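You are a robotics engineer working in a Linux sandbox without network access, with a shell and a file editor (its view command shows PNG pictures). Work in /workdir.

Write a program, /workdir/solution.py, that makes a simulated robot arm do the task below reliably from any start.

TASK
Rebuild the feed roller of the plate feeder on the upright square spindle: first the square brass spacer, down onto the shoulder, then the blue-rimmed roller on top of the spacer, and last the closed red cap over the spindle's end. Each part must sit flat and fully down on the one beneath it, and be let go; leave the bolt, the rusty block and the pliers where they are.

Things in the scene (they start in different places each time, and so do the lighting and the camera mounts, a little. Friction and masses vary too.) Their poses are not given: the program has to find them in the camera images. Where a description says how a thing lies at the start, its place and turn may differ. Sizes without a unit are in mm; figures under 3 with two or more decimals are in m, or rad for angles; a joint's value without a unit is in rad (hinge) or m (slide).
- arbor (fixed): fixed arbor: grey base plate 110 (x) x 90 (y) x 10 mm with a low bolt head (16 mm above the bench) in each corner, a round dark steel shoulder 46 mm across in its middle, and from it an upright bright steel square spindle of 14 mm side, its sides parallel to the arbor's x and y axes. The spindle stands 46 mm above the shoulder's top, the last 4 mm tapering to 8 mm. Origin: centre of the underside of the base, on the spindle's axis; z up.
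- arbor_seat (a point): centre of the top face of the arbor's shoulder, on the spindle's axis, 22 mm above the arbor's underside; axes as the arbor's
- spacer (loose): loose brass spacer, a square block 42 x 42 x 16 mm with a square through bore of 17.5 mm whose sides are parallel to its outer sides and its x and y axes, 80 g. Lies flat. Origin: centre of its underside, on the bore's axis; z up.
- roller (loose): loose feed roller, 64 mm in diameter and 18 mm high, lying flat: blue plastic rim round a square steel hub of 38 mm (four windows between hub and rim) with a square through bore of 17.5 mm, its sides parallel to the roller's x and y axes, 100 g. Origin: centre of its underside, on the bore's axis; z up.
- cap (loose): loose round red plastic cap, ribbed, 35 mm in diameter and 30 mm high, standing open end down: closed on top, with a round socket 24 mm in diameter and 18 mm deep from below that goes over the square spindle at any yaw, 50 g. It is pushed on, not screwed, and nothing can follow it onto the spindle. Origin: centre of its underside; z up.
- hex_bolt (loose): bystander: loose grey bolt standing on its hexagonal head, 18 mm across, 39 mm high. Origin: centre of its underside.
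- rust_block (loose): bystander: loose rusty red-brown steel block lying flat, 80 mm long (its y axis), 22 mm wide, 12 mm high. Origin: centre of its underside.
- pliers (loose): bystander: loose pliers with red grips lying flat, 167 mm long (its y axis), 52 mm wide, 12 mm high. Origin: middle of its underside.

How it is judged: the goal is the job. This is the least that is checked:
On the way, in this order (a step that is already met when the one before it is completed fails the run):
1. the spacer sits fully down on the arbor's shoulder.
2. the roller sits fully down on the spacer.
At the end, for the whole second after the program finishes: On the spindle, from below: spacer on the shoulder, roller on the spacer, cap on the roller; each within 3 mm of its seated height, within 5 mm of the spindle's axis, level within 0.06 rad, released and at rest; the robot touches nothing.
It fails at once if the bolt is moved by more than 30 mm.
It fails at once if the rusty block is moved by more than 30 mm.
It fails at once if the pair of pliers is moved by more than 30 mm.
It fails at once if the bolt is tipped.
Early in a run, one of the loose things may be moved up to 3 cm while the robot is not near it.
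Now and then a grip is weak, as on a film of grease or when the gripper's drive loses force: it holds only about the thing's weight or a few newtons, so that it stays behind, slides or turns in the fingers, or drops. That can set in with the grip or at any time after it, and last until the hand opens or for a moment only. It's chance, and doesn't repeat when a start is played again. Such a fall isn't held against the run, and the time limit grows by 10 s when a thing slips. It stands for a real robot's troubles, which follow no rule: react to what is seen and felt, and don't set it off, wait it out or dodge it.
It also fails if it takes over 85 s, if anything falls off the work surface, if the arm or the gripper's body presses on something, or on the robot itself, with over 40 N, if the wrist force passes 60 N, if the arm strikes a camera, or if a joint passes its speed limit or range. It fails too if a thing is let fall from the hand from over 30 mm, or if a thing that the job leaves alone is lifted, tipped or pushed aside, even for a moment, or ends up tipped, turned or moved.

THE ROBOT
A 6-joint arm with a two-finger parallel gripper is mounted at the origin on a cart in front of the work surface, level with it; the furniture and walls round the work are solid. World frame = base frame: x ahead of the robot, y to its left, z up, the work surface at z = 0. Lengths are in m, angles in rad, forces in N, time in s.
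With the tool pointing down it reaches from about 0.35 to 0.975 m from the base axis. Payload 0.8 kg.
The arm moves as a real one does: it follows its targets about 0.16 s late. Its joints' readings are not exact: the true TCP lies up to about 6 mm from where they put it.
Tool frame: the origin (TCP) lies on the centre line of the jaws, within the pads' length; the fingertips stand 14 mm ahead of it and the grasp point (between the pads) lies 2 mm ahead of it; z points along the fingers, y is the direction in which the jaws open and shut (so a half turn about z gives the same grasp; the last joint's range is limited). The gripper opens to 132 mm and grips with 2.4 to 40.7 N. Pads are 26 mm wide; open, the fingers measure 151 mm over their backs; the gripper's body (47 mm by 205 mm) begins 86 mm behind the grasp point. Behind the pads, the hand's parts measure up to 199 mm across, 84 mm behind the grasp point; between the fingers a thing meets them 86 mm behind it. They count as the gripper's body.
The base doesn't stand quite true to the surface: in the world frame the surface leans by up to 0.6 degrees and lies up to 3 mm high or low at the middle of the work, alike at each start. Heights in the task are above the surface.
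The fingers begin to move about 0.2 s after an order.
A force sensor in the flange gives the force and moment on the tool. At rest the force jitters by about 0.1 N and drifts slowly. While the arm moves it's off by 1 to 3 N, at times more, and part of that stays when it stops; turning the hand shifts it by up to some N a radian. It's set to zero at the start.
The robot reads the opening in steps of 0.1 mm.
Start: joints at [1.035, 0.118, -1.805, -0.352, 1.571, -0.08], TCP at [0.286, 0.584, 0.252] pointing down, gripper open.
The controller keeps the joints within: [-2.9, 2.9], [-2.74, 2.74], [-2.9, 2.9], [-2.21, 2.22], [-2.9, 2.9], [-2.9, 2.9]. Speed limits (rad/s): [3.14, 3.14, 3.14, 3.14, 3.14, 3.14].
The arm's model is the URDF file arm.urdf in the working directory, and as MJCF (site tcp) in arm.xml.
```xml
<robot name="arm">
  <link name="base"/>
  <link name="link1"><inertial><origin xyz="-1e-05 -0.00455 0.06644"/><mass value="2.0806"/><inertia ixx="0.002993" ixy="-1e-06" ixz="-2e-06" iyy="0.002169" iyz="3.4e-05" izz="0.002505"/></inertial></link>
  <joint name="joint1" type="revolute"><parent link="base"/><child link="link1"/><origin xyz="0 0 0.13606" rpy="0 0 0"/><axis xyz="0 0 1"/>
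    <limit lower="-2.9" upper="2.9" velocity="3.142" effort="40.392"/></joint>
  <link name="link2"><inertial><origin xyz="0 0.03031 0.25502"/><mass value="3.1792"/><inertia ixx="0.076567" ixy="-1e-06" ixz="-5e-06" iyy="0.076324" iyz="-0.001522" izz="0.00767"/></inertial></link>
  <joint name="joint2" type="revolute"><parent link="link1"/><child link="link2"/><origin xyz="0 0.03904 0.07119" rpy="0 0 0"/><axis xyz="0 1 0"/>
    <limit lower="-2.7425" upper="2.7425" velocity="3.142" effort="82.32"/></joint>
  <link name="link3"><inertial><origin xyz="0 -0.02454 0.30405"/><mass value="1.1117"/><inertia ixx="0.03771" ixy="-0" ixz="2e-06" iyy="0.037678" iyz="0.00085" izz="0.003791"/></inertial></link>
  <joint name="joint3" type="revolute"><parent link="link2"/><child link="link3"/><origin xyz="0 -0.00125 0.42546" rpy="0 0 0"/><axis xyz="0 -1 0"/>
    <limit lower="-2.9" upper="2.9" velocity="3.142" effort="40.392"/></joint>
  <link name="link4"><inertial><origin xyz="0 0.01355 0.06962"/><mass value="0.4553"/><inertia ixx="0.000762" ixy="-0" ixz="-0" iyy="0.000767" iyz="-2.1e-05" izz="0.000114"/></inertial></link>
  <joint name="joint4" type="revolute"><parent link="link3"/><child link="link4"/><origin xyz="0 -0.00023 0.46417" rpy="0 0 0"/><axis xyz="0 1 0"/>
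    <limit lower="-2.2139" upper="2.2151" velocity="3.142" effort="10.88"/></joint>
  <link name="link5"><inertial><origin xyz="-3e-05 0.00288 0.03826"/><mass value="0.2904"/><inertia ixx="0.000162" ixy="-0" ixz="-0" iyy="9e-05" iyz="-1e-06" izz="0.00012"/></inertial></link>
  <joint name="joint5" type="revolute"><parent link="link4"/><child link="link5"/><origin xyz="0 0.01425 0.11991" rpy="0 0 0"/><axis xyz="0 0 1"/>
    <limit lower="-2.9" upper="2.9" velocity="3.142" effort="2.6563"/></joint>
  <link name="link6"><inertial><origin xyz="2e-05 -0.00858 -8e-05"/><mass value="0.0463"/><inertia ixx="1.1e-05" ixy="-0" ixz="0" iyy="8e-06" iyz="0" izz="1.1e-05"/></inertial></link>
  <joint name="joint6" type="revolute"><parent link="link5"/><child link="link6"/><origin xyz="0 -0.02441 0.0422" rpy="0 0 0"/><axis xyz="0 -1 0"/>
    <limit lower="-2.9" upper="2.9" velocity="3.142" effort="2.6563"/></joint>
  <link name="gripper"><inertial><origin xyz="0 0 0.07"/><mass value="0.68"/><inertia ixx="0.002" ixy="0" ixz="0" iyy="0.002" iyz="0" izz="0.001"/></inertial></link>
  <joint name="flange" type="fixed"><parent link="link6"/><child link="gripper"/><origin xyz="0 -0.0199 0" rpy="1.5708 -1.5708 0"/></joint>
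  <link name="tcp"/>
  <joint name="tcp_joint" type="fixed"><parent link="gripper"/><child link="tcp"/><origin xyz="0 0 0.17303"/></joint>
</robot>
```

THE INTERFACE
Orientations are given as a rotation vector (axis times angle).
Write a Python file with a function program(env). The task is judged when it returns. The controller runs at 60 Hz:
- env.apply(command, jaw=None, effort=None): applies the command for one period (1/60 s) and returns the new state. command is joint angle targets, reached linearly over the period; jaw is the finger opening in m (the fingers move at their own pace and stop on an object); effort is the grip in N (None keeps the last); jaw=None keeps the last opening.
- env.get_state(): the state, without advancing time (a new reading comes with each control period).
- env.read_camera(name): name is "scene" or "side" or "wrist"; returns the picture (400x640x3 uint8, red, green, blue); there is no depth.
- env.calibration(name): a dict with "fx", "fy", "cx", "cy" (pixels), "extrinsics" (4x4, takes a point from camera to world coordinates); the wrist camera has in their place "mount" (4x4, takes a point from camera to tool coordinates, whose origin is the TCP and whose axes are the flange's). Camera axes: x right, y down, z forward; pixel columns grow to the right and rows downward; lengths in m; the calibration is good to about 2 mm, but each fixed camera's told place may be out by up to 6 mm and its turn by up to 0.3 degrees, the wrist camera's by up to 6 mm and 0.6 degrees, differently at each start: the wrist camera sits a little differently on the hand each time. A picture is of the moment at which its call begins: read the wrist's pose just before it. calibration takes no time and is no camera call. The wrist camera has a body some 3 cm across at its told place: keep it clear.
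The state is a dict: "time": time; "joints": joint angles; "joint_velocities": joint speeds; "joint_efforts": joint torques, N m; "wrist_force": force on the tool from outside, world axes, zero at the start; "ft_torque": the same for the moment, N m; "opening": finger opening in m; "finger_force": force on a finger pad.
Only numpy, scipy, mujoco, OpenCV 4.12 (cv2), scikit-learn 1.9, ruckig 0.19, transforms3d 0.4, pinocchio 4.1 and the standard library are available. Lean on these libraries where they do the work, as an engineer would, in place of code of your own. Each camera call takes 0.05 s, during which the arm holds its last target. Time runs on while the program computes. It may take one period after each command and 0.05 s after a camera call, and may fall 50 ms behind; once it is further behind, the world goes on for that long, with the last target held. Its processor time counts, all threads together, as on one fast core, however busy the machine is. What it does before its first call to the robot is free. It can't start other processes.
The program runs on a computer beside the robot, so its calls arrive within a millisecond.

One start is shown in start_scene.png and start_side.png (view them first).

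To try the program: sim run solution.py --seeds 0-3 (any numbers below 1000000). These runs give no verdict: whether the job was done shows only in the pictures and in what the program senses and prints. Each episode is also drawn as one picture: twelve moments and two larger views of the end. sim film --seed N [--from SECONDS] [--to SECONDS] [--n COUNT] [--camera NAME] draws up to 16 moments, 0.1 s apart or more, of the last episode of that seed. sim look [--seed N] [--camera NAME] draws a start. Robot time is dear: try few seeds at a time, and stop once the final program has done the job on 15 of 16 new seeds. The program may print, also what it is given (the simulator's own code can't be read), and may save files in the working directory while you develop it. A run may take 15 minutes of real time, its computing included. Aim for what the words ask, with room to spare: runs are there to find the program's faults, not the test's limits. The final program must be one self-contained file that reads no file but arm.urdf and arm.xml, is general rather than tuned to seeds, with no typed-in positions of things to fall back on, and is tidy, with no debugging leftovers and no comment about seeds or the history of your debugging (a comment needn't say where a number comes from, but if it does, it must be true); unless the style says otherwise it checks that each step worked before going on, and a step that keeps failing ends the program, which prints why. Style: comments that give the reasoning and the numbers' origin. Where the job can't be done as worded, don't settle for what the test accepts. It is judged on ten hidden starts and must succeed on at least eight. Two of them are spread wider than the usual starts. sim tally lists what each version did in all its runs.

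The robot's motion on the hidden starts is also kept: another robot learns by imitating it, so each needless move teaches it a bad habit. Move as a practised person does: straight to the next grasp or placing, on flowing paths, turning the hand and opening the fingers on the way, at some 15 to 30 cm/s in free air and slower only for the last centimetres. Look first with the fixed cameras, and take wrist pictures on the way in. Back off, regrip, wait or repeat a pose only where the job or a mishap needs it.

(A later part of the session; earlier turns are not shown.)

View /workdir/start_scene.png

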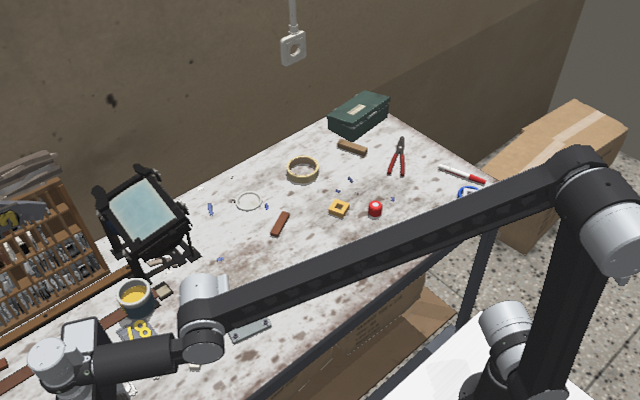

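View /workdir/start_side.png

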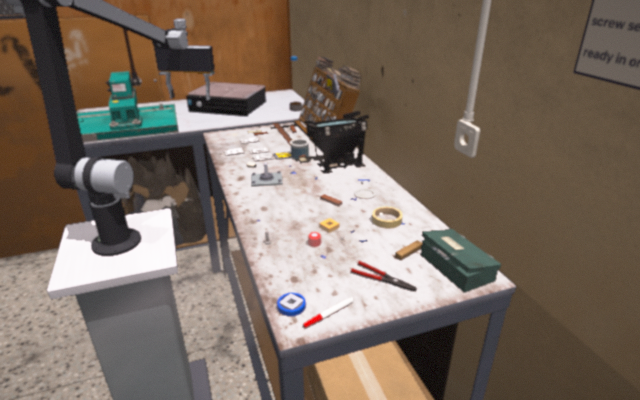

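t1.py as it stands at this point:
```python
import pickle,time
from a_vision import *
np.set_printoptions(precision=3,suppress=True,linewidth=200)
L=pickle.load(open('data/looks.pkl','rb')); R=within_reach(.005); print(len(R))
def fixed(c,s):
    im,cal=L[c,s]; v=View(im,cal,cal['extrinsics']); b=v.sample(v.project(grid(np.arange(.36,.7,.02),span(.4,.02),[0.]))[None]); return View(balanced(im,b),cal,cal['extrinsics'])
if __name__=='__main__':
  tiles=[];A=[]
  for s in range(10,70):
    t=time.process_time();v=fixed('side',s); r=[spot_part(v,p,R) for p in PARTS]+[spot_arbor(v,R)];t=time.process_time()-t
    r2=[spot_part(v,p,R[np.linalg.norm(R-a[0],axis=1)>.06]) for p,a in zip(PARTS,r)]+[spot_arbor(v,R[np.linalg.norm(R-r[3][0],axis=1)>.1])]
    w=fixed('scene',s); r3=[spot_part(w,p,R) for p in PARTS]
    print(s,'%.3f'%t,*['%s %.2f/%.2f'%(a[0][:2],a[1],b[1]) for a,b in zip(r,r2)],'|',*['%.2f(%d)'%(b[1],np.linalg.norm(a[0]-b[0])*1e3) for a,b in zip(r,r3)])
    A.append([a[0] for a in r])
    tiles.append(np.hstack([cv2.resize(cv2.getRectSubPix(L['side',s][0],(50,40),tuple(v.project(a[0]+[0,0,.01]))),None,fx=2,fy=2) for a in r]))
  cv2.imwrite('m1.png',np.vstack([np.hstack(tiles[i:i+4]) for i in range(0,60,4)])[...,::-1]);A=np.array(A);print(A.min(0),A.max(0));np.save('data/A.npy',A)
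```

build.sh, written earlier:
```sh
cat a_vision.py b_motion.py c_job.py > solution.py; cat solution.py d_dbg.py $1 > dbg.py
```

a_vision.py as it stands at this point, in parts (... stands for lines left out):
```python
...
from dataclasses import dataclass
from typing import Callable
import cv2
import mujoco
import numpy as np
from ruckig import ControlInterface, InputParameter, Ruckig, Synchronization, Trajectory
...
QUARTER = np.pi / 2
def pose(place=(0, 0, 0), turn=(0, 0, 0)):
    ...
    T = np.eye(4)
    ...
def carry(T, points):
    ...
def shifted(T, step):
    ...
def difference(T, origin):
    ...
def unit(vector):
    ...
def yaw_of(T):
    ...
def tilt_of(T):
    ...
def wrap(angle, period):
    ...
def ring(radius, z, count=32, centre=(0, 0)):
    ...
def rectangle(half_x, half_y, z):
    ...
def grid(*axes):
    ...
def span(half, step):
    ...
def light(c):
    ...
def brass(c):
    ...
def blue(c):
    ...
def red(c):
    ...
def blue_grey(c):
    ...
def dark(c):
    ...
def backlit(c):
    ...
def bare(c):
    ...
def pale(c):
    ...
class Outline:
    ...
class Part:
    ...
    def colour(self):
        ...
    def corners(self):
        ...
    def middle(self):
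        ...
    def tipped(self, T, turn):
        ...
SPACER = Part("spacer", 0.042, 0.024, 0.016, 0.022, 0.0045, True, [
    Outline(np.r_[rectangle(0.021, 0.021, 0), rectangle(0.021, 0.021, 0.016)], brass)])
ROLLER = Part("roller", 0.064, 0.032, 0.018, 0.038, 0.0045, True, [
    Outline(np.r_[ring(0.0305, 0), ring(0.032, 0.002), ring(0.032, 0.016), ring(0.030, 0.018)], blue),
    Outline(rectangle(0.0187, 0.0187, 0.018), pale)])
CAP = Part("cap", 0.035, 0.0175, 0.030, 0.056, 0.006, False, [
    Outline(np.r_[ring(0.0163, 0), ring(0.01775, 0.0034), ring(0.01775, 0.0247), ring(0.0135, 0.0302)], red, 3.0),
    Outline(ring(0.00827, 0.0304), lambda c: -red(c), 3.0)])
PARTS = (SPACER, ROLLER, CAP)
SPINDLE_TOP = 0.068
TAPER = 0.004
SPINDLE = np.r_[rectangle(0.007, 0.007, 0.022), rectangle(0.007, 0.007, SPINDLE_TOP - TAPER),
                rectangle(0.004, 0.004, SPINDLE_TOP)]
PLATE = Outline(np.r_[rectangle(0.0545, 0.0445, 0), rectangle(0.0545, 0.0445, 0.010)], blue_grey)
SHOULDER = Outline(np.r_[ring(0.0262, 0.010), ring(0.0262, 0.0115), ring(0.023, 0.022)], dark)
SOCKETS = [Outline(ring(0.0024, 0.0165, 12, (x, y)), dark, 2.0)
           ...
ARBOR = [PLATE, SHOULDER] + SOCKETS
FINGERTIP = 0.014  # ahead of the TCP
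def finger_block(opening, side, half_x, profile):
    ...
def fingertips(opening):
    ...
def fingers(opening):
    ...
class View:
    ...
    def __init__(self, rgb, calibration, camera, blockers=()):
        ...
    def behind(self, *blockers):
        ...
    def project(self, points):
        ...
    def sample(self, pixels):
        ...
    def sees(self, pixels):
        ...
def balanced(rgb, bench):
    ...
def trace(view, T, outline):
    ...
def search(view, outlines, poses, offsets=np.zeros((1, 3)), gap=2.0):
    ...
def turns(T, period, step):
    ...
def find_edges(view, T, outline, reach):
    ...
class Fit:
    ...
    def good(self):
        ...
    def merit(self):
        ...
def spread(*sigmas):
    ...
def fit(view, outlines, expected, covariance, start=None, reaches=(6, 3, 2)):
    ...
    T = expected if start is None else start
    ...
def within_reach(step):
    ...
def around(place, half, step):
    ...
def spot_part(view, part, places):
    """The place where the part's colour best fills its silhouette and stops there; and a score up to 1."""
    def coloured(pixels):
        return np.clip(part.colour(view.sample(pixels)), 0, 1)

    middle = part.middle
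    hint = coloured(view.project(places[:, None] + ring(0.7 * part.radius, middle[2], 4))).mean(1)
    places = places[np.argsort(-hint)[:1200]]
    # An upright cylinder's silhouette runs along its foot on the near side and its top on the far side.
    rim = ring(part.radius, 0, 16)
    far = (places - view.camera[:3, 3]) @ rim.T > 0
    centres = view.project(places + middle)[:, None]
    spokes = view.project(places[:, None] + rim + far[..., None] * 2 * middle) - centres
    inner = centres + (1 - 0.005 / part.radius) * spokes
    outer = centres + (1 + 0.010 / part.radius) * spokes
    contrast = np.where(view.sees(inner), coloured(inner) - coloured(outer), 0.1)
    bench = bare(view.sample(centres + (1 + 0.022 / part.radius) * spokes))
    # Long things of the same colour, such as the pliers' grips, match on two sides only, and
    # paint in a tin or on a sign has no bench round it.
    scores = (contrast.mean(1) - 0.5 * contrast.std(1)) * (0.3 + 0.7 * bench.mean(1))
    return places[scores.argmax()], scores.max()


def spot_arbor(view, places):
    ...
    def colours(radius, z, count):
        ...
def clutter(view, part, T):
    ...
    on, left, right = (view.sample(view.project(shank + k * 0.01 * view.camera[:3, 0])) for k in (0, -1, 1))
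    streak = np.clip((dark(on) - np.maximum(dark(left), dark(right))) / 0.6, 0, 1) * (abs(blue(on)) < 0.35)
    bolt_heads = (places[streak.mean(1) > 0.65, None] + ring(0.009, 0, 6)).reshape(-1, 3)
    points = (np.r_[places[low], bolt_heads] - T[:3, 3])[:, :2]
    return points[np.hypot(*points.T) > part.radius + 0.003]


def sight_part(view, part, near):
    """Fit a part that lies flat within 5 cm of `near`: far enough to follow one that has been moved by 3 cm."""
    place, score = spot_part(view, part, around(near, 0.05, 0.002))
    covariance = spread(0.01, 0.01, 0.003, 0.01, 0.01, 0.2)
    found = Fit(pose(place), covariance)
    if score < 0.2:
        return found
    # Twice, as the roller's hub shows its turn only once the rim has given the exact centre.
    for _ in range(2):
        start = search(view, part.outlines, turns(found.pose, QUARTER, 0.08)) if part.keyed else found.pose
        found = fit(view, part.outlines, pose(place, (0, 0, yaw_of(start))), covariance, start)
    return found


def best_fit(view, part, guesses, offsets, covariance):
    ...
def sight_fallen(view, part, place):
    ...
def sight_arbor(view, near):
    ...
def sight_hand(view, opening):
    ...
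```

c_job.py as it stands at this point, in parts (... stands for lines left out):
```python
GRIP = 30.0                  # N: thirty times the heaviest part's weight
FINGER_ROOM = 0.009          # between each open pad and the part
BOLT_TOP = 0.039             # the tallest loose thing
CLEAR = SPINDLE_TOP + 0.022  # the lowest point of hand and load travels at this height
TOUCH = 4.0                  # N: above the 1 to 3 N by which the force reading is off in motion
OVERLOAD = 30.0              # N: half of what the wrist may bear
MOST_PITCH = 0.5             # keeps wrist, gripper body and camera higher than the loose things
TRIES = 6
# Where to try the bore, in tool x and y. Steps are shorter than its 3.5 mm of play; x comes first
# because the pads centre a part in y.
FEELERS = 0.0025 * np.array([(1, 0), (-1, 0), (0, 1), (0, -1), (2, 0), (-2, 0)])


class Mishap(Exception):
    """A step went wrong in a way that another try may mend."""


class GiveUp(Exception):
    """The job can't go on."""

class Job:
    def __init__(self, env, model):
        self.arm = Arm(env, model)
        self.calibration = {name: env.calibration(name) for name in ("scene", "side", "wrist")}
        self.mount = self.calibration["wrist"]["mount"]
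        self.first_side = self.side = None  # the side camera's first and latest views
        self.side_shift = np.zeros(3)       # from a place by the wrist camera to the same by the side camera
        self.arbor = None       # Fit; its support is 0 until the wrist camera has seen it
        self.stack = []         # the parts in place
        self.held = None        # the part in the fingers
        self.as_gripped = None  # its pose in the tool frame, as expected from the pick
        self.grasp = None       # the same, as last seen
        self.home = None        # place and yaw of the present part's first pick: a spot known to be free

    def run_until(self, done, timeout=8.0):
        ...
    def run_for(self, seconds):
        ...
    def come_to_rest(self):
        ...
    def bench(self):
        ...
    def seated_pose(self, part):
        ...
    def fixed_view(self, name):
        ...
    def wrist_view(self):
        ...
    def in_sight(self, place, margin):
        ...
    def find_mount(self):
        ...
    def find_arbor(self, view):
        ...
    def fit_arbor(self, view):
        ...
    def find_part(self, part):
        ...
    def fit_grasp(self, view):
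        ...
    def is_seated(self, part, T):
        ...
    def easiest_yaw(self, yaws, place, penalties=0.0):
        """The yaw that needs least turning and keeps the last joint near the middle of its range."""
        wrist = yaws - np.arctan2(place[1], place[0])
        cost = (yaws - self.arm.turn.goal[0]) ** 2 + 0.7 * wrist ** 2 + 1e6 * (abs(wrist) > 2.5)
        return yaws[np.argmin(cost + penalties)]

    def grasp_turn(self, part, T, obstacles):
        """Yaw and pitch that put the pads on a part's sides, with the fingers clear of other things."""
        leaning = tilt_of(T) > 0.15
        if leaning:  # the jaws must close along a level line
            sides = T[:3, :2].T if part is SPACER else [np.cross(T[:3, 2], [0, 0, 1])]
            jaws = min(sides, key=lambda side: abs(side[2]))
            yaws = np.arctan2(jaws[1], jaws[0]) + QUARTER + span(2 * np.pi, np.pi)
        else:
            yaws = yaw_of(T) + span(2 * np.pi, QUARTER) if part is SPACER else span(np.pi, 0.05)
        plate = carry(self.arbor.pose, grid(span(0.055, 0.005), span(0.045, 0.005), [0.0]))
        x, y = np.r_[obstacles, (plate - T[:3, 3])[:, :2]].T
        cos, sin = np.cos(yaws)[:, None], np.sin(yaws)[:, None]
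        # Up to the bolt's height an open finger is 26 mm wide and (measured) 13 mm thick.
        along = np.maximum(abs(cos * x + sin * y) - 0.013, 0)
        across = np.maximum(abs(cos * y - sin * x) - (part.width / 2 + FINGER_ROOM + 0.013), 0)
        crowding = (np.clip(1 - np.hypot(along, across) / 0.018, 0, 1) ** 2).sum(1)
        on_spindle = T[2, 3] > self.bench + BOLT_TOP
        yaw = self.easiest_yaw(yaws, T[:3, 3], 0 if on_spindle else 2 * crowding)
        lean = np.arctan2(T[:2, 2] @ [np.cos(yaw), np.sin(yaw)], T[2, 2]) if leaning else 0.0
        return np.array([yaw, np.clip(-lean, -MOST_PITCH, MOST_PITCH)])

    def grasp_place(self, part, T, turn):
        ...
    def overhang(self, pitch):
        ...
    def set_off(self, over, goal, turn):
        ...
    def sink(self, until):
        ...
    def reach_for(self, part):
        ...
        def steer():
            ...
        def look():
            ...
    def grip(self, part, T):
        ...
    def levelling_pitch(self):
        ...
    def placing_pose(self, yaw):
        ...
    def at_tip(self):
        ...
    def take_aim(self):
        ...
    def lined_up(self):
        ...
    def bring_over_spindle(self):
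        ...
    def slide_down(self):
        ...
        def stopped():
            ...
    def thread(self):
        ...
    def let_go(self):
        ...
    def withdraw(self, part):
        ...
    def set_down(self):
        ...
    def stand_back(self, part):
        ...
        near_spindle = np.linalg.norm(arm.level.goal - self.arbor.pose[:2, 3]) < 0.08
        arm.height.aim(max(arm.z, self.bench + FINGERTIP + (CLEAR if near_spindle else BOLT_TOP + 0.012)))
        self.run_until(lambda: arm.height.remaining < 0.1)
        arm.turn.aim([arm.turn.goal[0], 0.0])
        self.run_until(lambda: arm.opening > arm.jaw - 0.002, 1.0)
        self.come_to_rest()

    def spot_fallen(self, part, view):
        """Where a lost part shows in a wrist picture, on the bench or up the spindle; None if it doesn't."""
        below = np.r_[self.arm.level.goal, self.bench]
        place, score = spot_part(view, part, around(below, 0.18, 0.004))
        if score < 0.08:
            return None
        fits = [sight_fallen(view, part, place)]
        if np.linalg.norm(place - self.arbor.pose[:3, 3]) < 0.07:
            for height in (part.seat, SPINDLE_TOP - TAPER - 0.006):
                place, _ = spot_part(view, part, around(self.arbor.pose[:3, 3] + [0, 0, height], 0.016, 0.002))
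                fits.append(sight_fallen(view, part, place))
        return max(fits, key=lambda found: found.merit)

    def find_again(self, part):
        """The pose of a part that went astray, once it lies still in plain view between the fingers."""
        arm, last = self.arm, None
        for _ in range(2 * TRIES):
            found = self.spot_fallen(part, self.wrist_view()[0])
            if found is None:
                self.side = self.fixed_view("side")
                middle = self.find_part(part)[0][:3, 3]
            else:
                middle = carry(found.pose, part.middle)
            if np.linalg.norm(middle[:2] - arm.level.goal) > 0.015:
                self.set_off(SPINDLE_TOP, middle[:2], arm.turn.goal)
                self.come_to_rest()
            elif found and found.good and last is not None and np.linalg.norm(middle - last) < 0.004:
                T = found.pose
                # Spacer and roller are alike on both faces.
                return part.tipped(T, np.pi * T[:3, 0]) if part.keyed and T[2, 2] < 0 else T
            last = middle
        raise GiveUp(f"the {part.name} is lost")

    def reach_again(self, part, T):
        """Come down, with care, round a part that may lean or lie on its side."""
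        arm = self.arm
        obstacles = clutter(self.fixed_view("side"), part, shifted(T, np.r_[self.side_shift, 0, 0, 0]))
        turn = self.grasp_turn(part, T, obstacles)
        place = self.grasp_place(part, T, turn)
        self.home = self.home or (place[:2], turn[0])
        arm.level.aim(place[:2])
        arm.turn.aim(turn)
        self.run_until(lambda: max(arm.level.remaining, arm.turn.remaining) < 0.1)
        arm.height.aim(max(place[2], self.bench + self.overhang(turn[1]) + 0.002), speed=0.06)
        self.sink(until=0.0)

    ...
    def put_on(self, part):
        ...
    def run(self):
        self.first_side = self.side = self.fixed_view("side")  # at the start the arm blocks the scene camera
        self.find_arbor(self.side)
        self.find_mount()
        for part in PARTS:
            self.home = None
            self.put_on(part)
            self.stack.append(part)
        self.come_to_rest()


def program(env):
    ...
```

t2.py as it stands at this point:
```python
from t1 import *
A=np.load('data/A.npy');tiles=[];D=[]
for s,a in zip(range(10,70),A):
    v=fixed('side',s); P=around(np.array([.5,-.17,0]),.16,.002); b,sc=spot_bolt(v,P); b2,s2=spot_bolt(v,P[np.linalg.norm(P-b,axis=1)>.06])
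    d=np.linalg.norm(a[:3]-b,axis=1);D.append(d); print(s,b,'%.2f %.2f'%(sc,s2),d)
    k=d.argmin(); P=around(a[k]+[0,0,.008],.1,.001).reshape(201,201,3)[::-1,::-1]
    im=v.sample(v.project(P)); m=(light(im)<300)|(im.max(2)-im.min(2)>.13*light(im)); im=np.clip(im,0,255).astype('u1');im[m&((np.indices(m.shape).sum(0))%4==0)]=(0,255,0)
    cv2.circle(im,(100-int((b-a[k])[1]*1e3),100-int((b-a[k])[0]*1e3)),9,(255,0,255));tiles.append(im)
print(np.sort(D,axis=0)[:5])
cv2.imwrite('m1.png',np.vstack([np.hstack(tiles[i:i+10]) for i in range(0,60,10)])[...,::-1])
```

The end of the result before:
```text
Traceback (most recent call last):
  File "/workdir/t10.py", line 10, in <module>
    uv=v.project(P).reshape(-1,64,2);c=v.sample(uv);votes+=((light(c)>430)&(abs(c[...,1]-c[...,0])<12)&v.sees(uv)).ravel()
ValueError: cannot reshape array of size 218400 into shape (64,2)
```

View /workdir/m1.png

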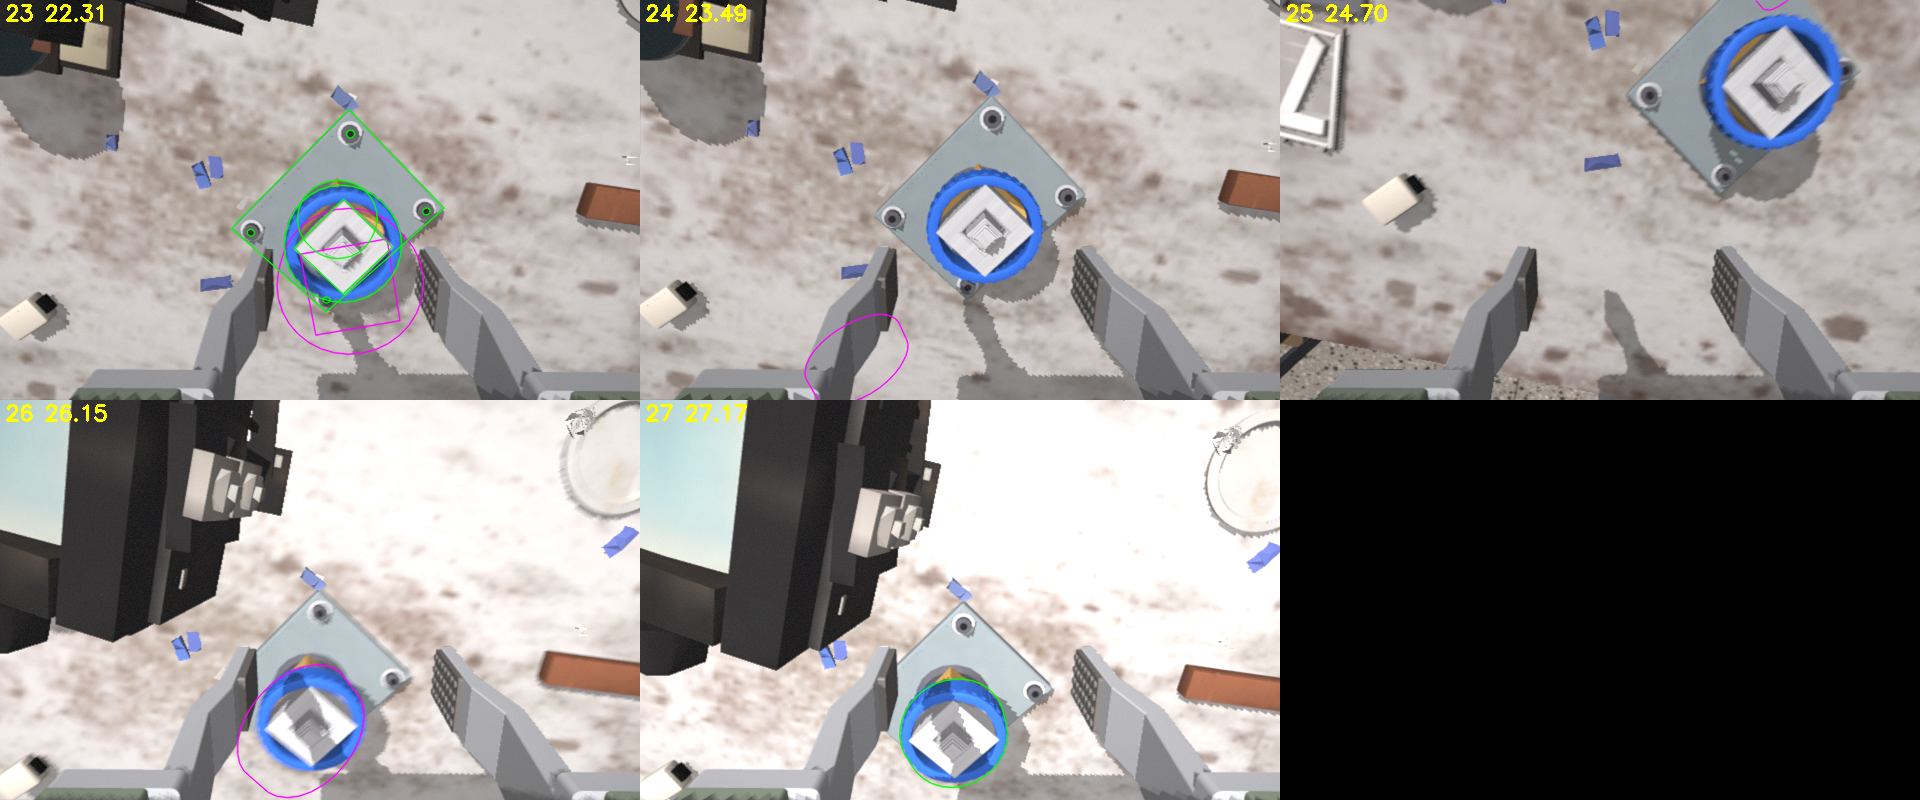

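```bash
cd /workdir; export OMP_NUM_THREADS=1; sed -i 's/-1,64,2/-1,70,2/g' t10.py; python t10.py
```

View /workdir/m1.png

```text
0.04 0.20:0.795 0.22:0.765 0.24:0.715 0.26:0.715 0.28:0.725 0.30:0.725 0.32:0.725 0.34:0.735 0.36:0.730 0.38:0.630 0.40:0.625 0.42:  -   0.44:  -  
0.06 0.20:0.770 0.22:0.760 0.24:0.710 0.26:0.715 0.28:0.715 0.30:0.715 0.32:0.715 0.34:0.715 0.36:0.715 0.38:0.715 0.40:0.730 0.42:0.880 0.44:0.780
0.08 0.20:0.780 0.22:0.730 0.24:0.705 0.26:0.705 0.28:0.695 0.30:0.695 0.32:0.700 0.34:0.700 0.36:0.705 0.38:0.705 0.40:0.710 0.42:  -   0.44:0.750
0.10 0.20:  -   0.22:0.715 0.24:0.690 0.26:0.685 0.28:0.685 0.30:0.685 0.32:0.685 0.34:0.685 0.36:0.685 0.38:0.685 0.40:0.690 0.42:  -   0.44:0.740
0.12 0.20:  -   0.22:0.725 0.24:0.690 0.26:0.675 0.28:0.675 0.30:0.675 0.32:0.670 0.34:0.670 0.36:0.675 0.38:0.680 0.40:0.700 0.42:0.920 0.44:0.875
0.14 0.20:  -   0.22:0.845 0.24:0.675 0.26:0.675 0.28:0.665 0.30:0.665 0.32:0.665 0.34:0.675 0.36:0.675 0.38:0.685 0.40:0.695 0.42:0.695 0.44:0.870
0.16 0.20:  -   0.22:0.825 0.24:0.680 0.26:0.670 0.28:0.660 0.30:0.665 0.32:0.665 0.34:0.670 0.36:0.675 0.38:0.805 0.40:  -   0.42:  -   0.44:  -  
0.18 0.20:  -   0.22:0.830 0.24:0.690 0.26:0.675 0.28:0.660 0.30:0.660 0.32:0.780 0.34:0.805 0.36:0.820 0.38:  -   0.40:  -   0.42:  -   0.44:  -  
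0.20 0.20:  -   0.22:  -   0.24:0.780 0.26:0.780 0.28:0.785 0.30:0.790 0.32:0.805 0.34:0.805 0.36:0.815 0.38:0.825 0.40:  -   0.42:  -   0.44:  -  
0.22 0.20:  -   0.22:  -   0.24:  -   0.26:  -   0.28:0.790 0.30:0.790 0.32:  -   0.34:  -   0.36:  -   0.38:0.635 0.40:  -   0.42:  -   0.44:  -  
0.24 0.20:  -   0.22:  -   0.24:  -   0.26:0.780 0.28:0.780 0.30:  -   0.32:  -   0.34:  -   0.36:  -   0.38:  -   0.40:  -   0.42:  -   0.44:  -  
[[0.575 0.22  0.   ]
 [0.55  0.295 0.   ]
 [0.585 0.195 0.   ]
 [0.58  0.195 0.   ]
 [0.545 0.25  0.   ]
 [0.555 0.22  0.   ]]
```

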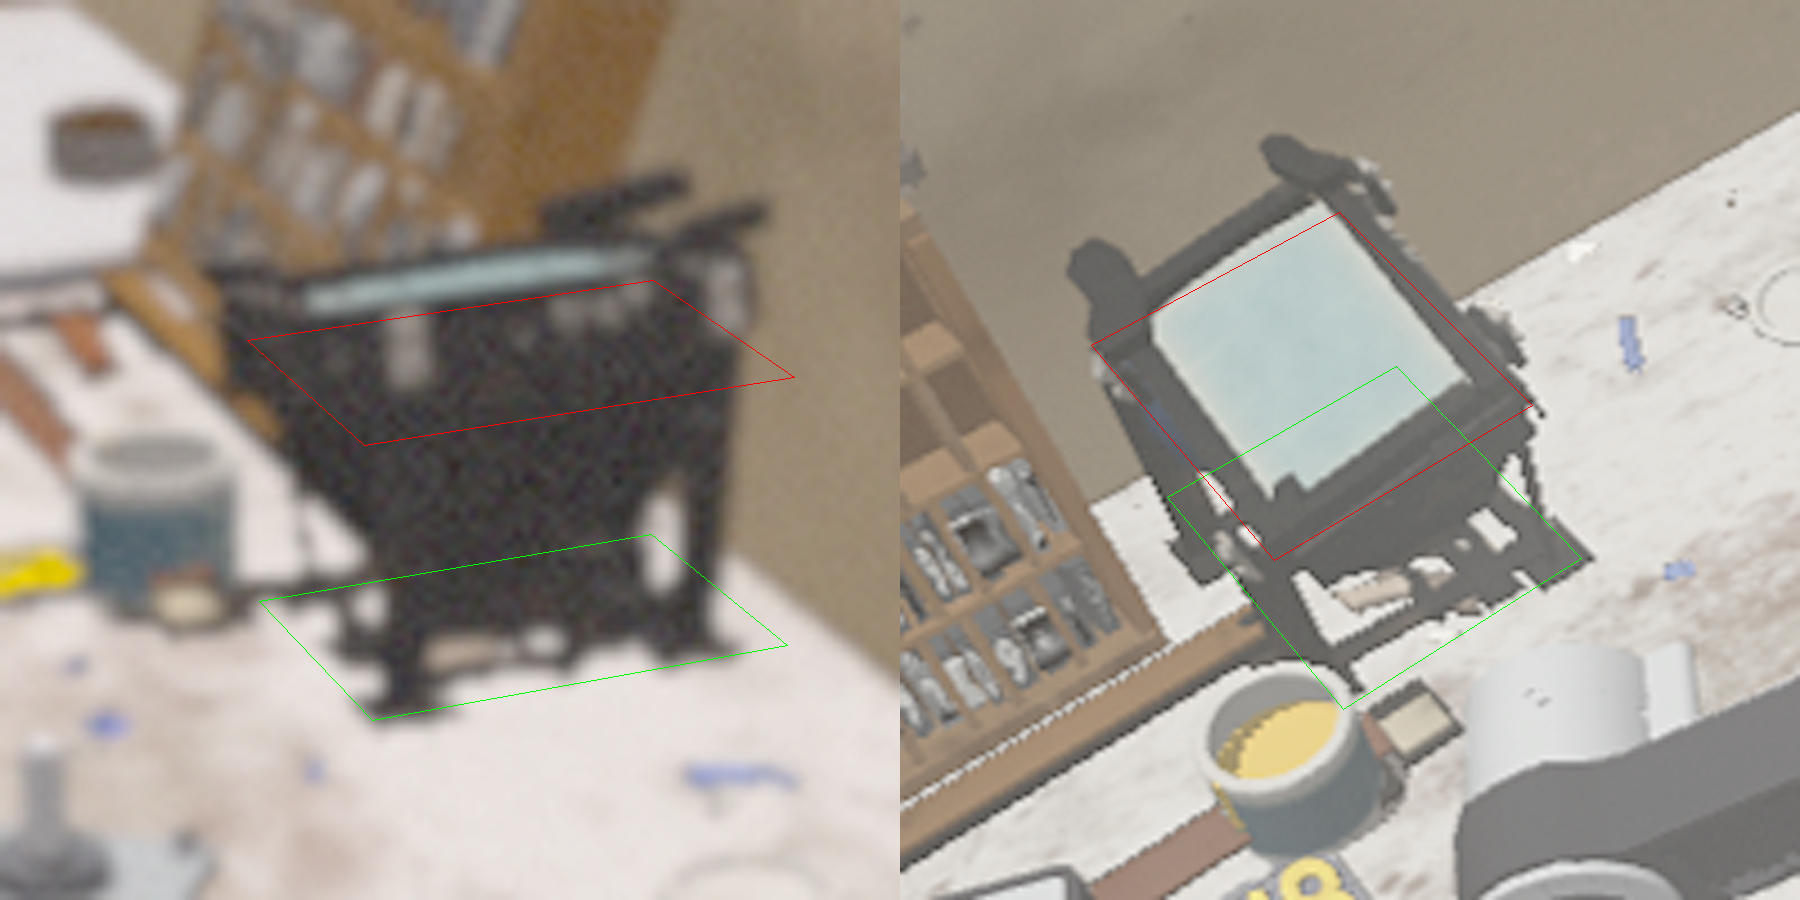

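```bash
cd /workdir; export OMP_NUM_THREADS=1 OPENBLAS_NUM_THREADS=1; python - <<'E'
s=open('a_vision.py').read()
s=s.replace("coloured(outer), 0.1)","coloured(outer), 0)")
s=s.replace('''def sight_part(''','''def tall_things(views):
    """Where the black feeder may stand as high as the gripper's body: points that are black in every view."""
    places = within_reach(0.01)
    for view in views:
        pixels = view.project(places[:, None] + [[0, 0, 0.11], [0, 0, 0.13]])
        places = places[(light(view.sample(pixels)) < 190).all(1)] if len(places) else places
    return places[:, :2]


def sight_part(''')
open('a_vision.py','w').write(s)
s=open('c_job.py').read()
s=s.replace('''class Mishap(''','''def crowding(points, yaws, half_x, half_y, margin):
    """For each yaw, how far the points intrude into the margin round a rectangle turned by it."""
    x, y = points.T
    cos, sin = np.cos(yaws)[:, None], np.sin(yaws)[:, None]
    gaps = np.hypot(np.maximum(abs(cos * x + sin * y) - half_x, 0), np.maximum(abs(cos * y - sin * x) - half_y, 0))
    return (np.maximum(1 - gaps / margin, 0) ** 2).sum(1)


class Mishap(''')
a=s.index('        x, y = np.r_[obstacles');b=s.index('        lean = ')
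s=s[:a]+'''        # Up to the bolt's height an open finger is 26 mm wide and (measured) 13 mm thick.
        crowded = crowding(np.r_[obstacles, (plate - T[:3, 3])[:, :2]], yaws,
                           0.013, part.width / 2 + FINGER_ROOM + 0.013, margin=0.018)
        on_spindle = T[2, 3] > self.bench + BOLT_TOP
        yaw = self.easiest_yaw(yaws, T[:3, 3], 0 if on_spindle else 2 * crowded)
'''+s[b:]
s=s.replace('''"""The yaw that needs least turning and keeps the last joint near the middle of its range."""''','''"""The yaw that needs little turning, keeps the last joint near its middle and the gripper's body clear."""''')
s=s.replace('''        return yaws[np.argmin(cost + penalties)]''','''        cost += crowding(self.tall - place[:2], yaws, 0.047 / 2, 0.205 / 2, margin=0.04)
        return yaws[np.argmin(cost + penalties)]''')
s=s.replace('''        self.stack = []  ''','''        self.tall = None        # points of the bench where something tall stands
        self.stack = []  ''')
s=s.replace('''  # at the start the arm blocks the scene camera
        self.find_arbor(self.side)
''','''
        self.find_arbor(self.side)  # the arm starts across the scene camera's view of the work
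        self.tall = tall_things([self.side, self.fixed_view("scene")])
''')
a=s.index('    def spot_fallen');b=s.index('    def reach_again')
s=s[:a]+'''    def spot_fallen(self, part, view):
        """Fit a lost part in a wrist picture, up the spindle or on the bench; None if it doesn't show."""
        areas = [around(self.arbor.pose[:3, 3] + [0, 0, height], 0.016, 0.002)
                 for height in (part.seat, SPINDLE_TOP - TAPER)]
        areas.append(around(np.r_[self.arm.level.goal, self.bench], 0.18, 0.004))
        spots = [spot_part(view, part, places) for places in areas]
        enough = max(0.03, 0.5 * max(score for _, score in spots))
        fits = [sight_fallen(view, part, place) for place, score in spots if score > enough]
        return max((found for found in fits if found.agreement > 0.5), key=lambda found: found.merit, default=None)

    def find_again(self, part):
        """The pose of a part that went astray, once it lies still in plain view between the fingers."""
        arm, last = self.arm, None
        for _ in range(2 * TRIES):
            found = self.spot_fallen(part, self.wrist_view()[0])
            if found:
                middle = carry(found.pose, part.middle)
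            else:
                self.side = self.fixed_view("side")
                middle = self.find_part(part)[0][:3, 3]
            if np.linalg.norm(middle[:2] - arm.level.goal) > 0.015:
                yaw = self.easiest_yaw(span(np.pi, 0.05), middle)
                self.set_off(SPINDLE_TOP, middle[:2], np.array([yaw, 0.0]))
                self.come_to_rest()
            elif found and found.good and last is not None and np.linalg.norm(middle - last) < 0.004:
                T = found.pose
                # Spacer and roller are alike on both faces.
                return part.tipped(T, np.pi * T[:3, 0]) if part.keyed and T[2, 2] < 0 else T
            last = middle
        raise GiveUp(f"the {part.name} is lost")

'''+s[b:]
open('c_job.py','w').write(s)
E
cat > t11.py <<'E'
from t1 import *
M=np.zeros((61,121))
for s in range(10,70):
    p=tall_things([fixed('side',s),fixed('scene',s)]);M[np.round((.9-p[:,0])*100).astype(int),np.round((.6-p[:,1])*100).astype(int)]+=1
    q=p[(p[:,1]>.22)&(p[:,1]<.36)];print(len(p),q[:,0].min().round(2) if len(q) else None,end='; ')
im=cv2.resize((np.sqrt(M/60)*255).astype('u1'),None,fx=8,fy=8,interpolation=0);im=cv2.cvtColor(im,cv2.COLOR_GRAY2BGR)
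for a in np.load('data/A.npy'):
    for k,p in enumerate(a): cv2.circle(im,(int((.6-p[1])*800),int((.9-p[0])*800)),2,(0,255,0) if k==3 else (0,0,255),-1)
cv2.imwrite('m1.png',im)
E
python t11.py; sh build.sh; sim run dbg.py --seeds 20-23;  sim run dbg.py --seeds 31-31;sim run dbg.py --seeds 42-42; sim run dbg.py --seeds 65-65
```

View /workdir/m1.png

```text
25281
56 0.67; 81 0.67; 129 0.67; 100 0.67; 87 0.67; 159 0.67; 138 0.67; 91 0.67; 79 0.67; 90 0.67; 87 0.67; 149 0.67; 91 0.67; 81 0.67; 150 0.67; 82 0.67; 99 0.67; 98 0.67; 84 0.67; 81 0.67; 92 0.67; 104 0.67; 101 0.67; 78 0.67; 66 0.67; 90 0.67; 111 0.67; 88 0.67; 213 0.67; 66 0.67; 87 0.67; 98 0.67; 107 0.67; 78 0.67; 79 0.67; 82 0.67; 86 0.67; 88 0.67; 120 0.67; 75 0.67; 73 0.67; 96 0.67; 76 0.67; 79 0.67; 103 0.67; 82 0.67; 74 0.68; 98 0.67; 88 0.67; 39 0.67; 63 0.68; 103 0.67; 100 0.67; 80 0.67; 106 0.67; 73 0.67; 105 0.67; 110 0.67; 66 0.67; 72 0.67; seed 20: ran (27.68 s)
  peaks (forces smoothed over 0.04 s; joint_speed as a share of its limit): {'wrist_N': 6.56, 'joint_speed': 0.33}
  printed:
    [10.12] spacer vs seat [1.6 0.6 0.3] tilt 0.010
    [19.72] roller vs seat [2.1 0.5 1. ] tilt 0.012
    [25.75] cap vs seat [0.8 0.6 1.3] tilt 0.012
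    [26.38] Done: spacer, roller and cap are seated.
    rec 2998 reach@4.5 grip@4.8 bring@7.0 slide@9.7=True let_g@10.0 is_se@10.1=True reach@13.6 grip@13.9 bring@17.1 slide@19.3=True let_g@19.6 is_se@19.7=True reach@22.0 grip@22.4 bring@24.1 slide@25.3=True let_g@25.6 is_se@25.8=True
seed 21: ran (26.98 s)
  peaks (forces smoothed over 0.04 s; joint_speed as a share of its limit): {'wrist_N': 4.59, 'joint_speed': 0.27}
  printed:
    [11.28] spacer vs seat [ 2.4 -0.1  1.5] tilt 0.025
    [18.50] roller vs seat [2.2 0.5 0.4] tilt 0.017
    [25.05] cap vs seat [1.9 0.5 0.4] tilt 0.003
    [25.68] Done: spacer, roller and cap are seated.
    rec 1342 reach@5.0 grip@5.3 bring@8.4 slide@10.9=True let_g@11.1 is_se@11.3=True reach@13.8 grip@14.1 bring@16.4 slide@18.1=True let_g@18.3 is_se@18.5=True reach@21.0 grip@21.4 bring@23.7 slide@24.6=True let_g@24.9 is_se@25.1=True
seed 22: ran (30.73 s)
  peaks (forces smoothed over 0.04 s; joint_speed as a share of its limit): {'wrist_N': 11.75, 'joint_speed': 0.37}
  printed:
    [10.22] spacer vs seat [2.  0.6 1.1] tilt 0.018
    [15.22] The roller has caught on the spindle's end.
    [16.97] The roller has caught on the spindle's end.
    [20.32] roller vs seat [-1.1 -1.7  1.2] tilt 0.011
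    [28.80] cap vs seat [2.1 0.7 0.5] tilt 0.001
    [29.43] Done: spacer, roller and cap are seated.
    rec 1315 reach@4.3 grip@4.7 bring@7.2 slide@9.8=True let_g@10.1 is_se@10.2=True reach@12.3 grip@12.6 bring@14.3 slide@15.2=False slide@17.0=False slide@19.9=True let_g@20.2 is_se@20.3=True reach@23.8 grip@24.1 bring@27.4 slide@28.4=True let_g@28.6 is_se@28.8=True
seed 23: ran (25.78 s)
  peaks (forces smoothed over 0.04 s; joint_speed as a share of its limit): {'wrist_N': 7.73, 'joint_speed': 0.3}
  printed:
    [10.53] spacer vs seat [2.2 0.7 1.4] tilt 0.006
    [16.87] roller vs seat [2.5 1.3 2.5] tilt 0.031
    [23.85] cap vs seat [1.8 0.7 1.1] tilt 0.014
    [24.48] Done: spacer, roller and cap are seated.
    rec 7181 reach@5.0 grip@5.3 bring@8.1 slide@10.1=True let_g@10.4 is_se@10.5=True reach@12.7 grip@13.1 bring@14.9 slide@16.5=True let_g@16.7 is_se@16.9=True reach@19.6 grip@19.9 bring@22.6 slide@23.4=True let_g@23.7 is_se@23.9=True
seed 20 drawn, picture: /workdir/pics/film_22_20.png
seed 21 drawn, picture: /workdir/pics/film_22_21.png
seed 22 drawn, picture: /workdir/pics/film_22_22.png
seed 23 drawn, picture: /workdir/pics/film_22_23.png
4 run
seed 31: ran (30.43 s)
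  peaks (forces smoothed over 0.04 s; joint_speed as a share of its limit): {'wrist_N': 10.19, 'joint_speed': 0.25}
  printed:
    [9.85] spacer vs seat [2.3 0.6 1.5] tilt 0.035
    [17.42] roller vs seat [2.2 0.8 1.1] tilt 0.025
    [20.82] Mishap: the cap slipped out of the fingers.
    [22.48] cap vs seat [  56.4 -288.5  -55.2] tilt 0.009
    [28.50] cap vs seat [2.4 0.5 0.8] tilt 0.011
    [29.13] Done: spacer, roller and cap are seated.
    rec 8227 reach@4.5 grip@4.9 bring@7.5 slide@9.4=True let_g@9.7 is_se@9.8=True reach@12.6 grip@12.9 bring@15.4 slide@17.0=True let_g@17.3 is_se@17.4=True reach@19.9 grip@20.3 find_@22.5 is_se@22.5=False grip@24.8 bring@27.2 slide@28.1=True let_g@28.3 is_se@28.5=True
seed 31 drawn, picture: /workdir/pics/film_23_31.png
1 run
seed 42: ran (28.73 s)
  peaks (forces smoothed over 0.04 s; joint_speed as a share of its limit): {'wrist_N': 9.49, 'joint_speed': 0.48}
  printed:
    [9.92] spacer vs seat [2.  0.7 1.4] tilt 0.012
    [18.73] roller vs seat [2.3 1.2 1.8] tilt 0.011
    [26.78] cap vs seat [2.3 0.4 1.4] tilt 0.007
    [27.43] Done: spacer, roller and cap are seated.
    rec 6313 reach@4.0 grip@4.4 bring@6.8 slide@9.5=True let_g@9.8 is_se@9.9=True reach@13.2 grip@13.6 bring@16.8 slide@18.3=True let_g@18.6 is_se@18.7=True reach@22.0 grip@22.3 bring@25.4 slide@26.4=True let_g@26.6 is_se@26.8=True
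seed 42 drawn, picture: /workdir/pics/film_24_42.png
1 run
seed 65: ran (33.93 s)
  peaks (forces smoothed over 0.04 s; joint_speed as a share of its limit): {'wrist_N': 33.58, 'joint_speed': 0.34}
  printed:
    [8.93] The spacer has caught on the spindle's end.
    [10.88] The spacer has caught on the spindle's end.
    [14.45] spacer vs seat [ 1.4 -0.9  1.6] tilt 0.031
    [24.02] roller vs seat [3.  1.1 1.4] tilt 0.035
    [32.02] cap vs seat [2.2 1.3 0.6] tilt 0.004
    [32.63] Done: spacer, roller and cap are seated.
    rec 5463 reach@4.8 grip@5.1 bring@8.2 slide@8.9=False slide@10.9=False slide@14.1=True let_g@14.3 is_se@14.4=True reach@18.0 grip@18.4 bring@21.5 slide@23.6=True let_g@23.9 is_se@24.0=True reach@27.1 grip@27.4 bring@30.3 slide@31.6=True let_g@31.9 is_se@32.0=True
seed 65 drawn, picture: /workdir/pics/film_25_65.png
1 run
```

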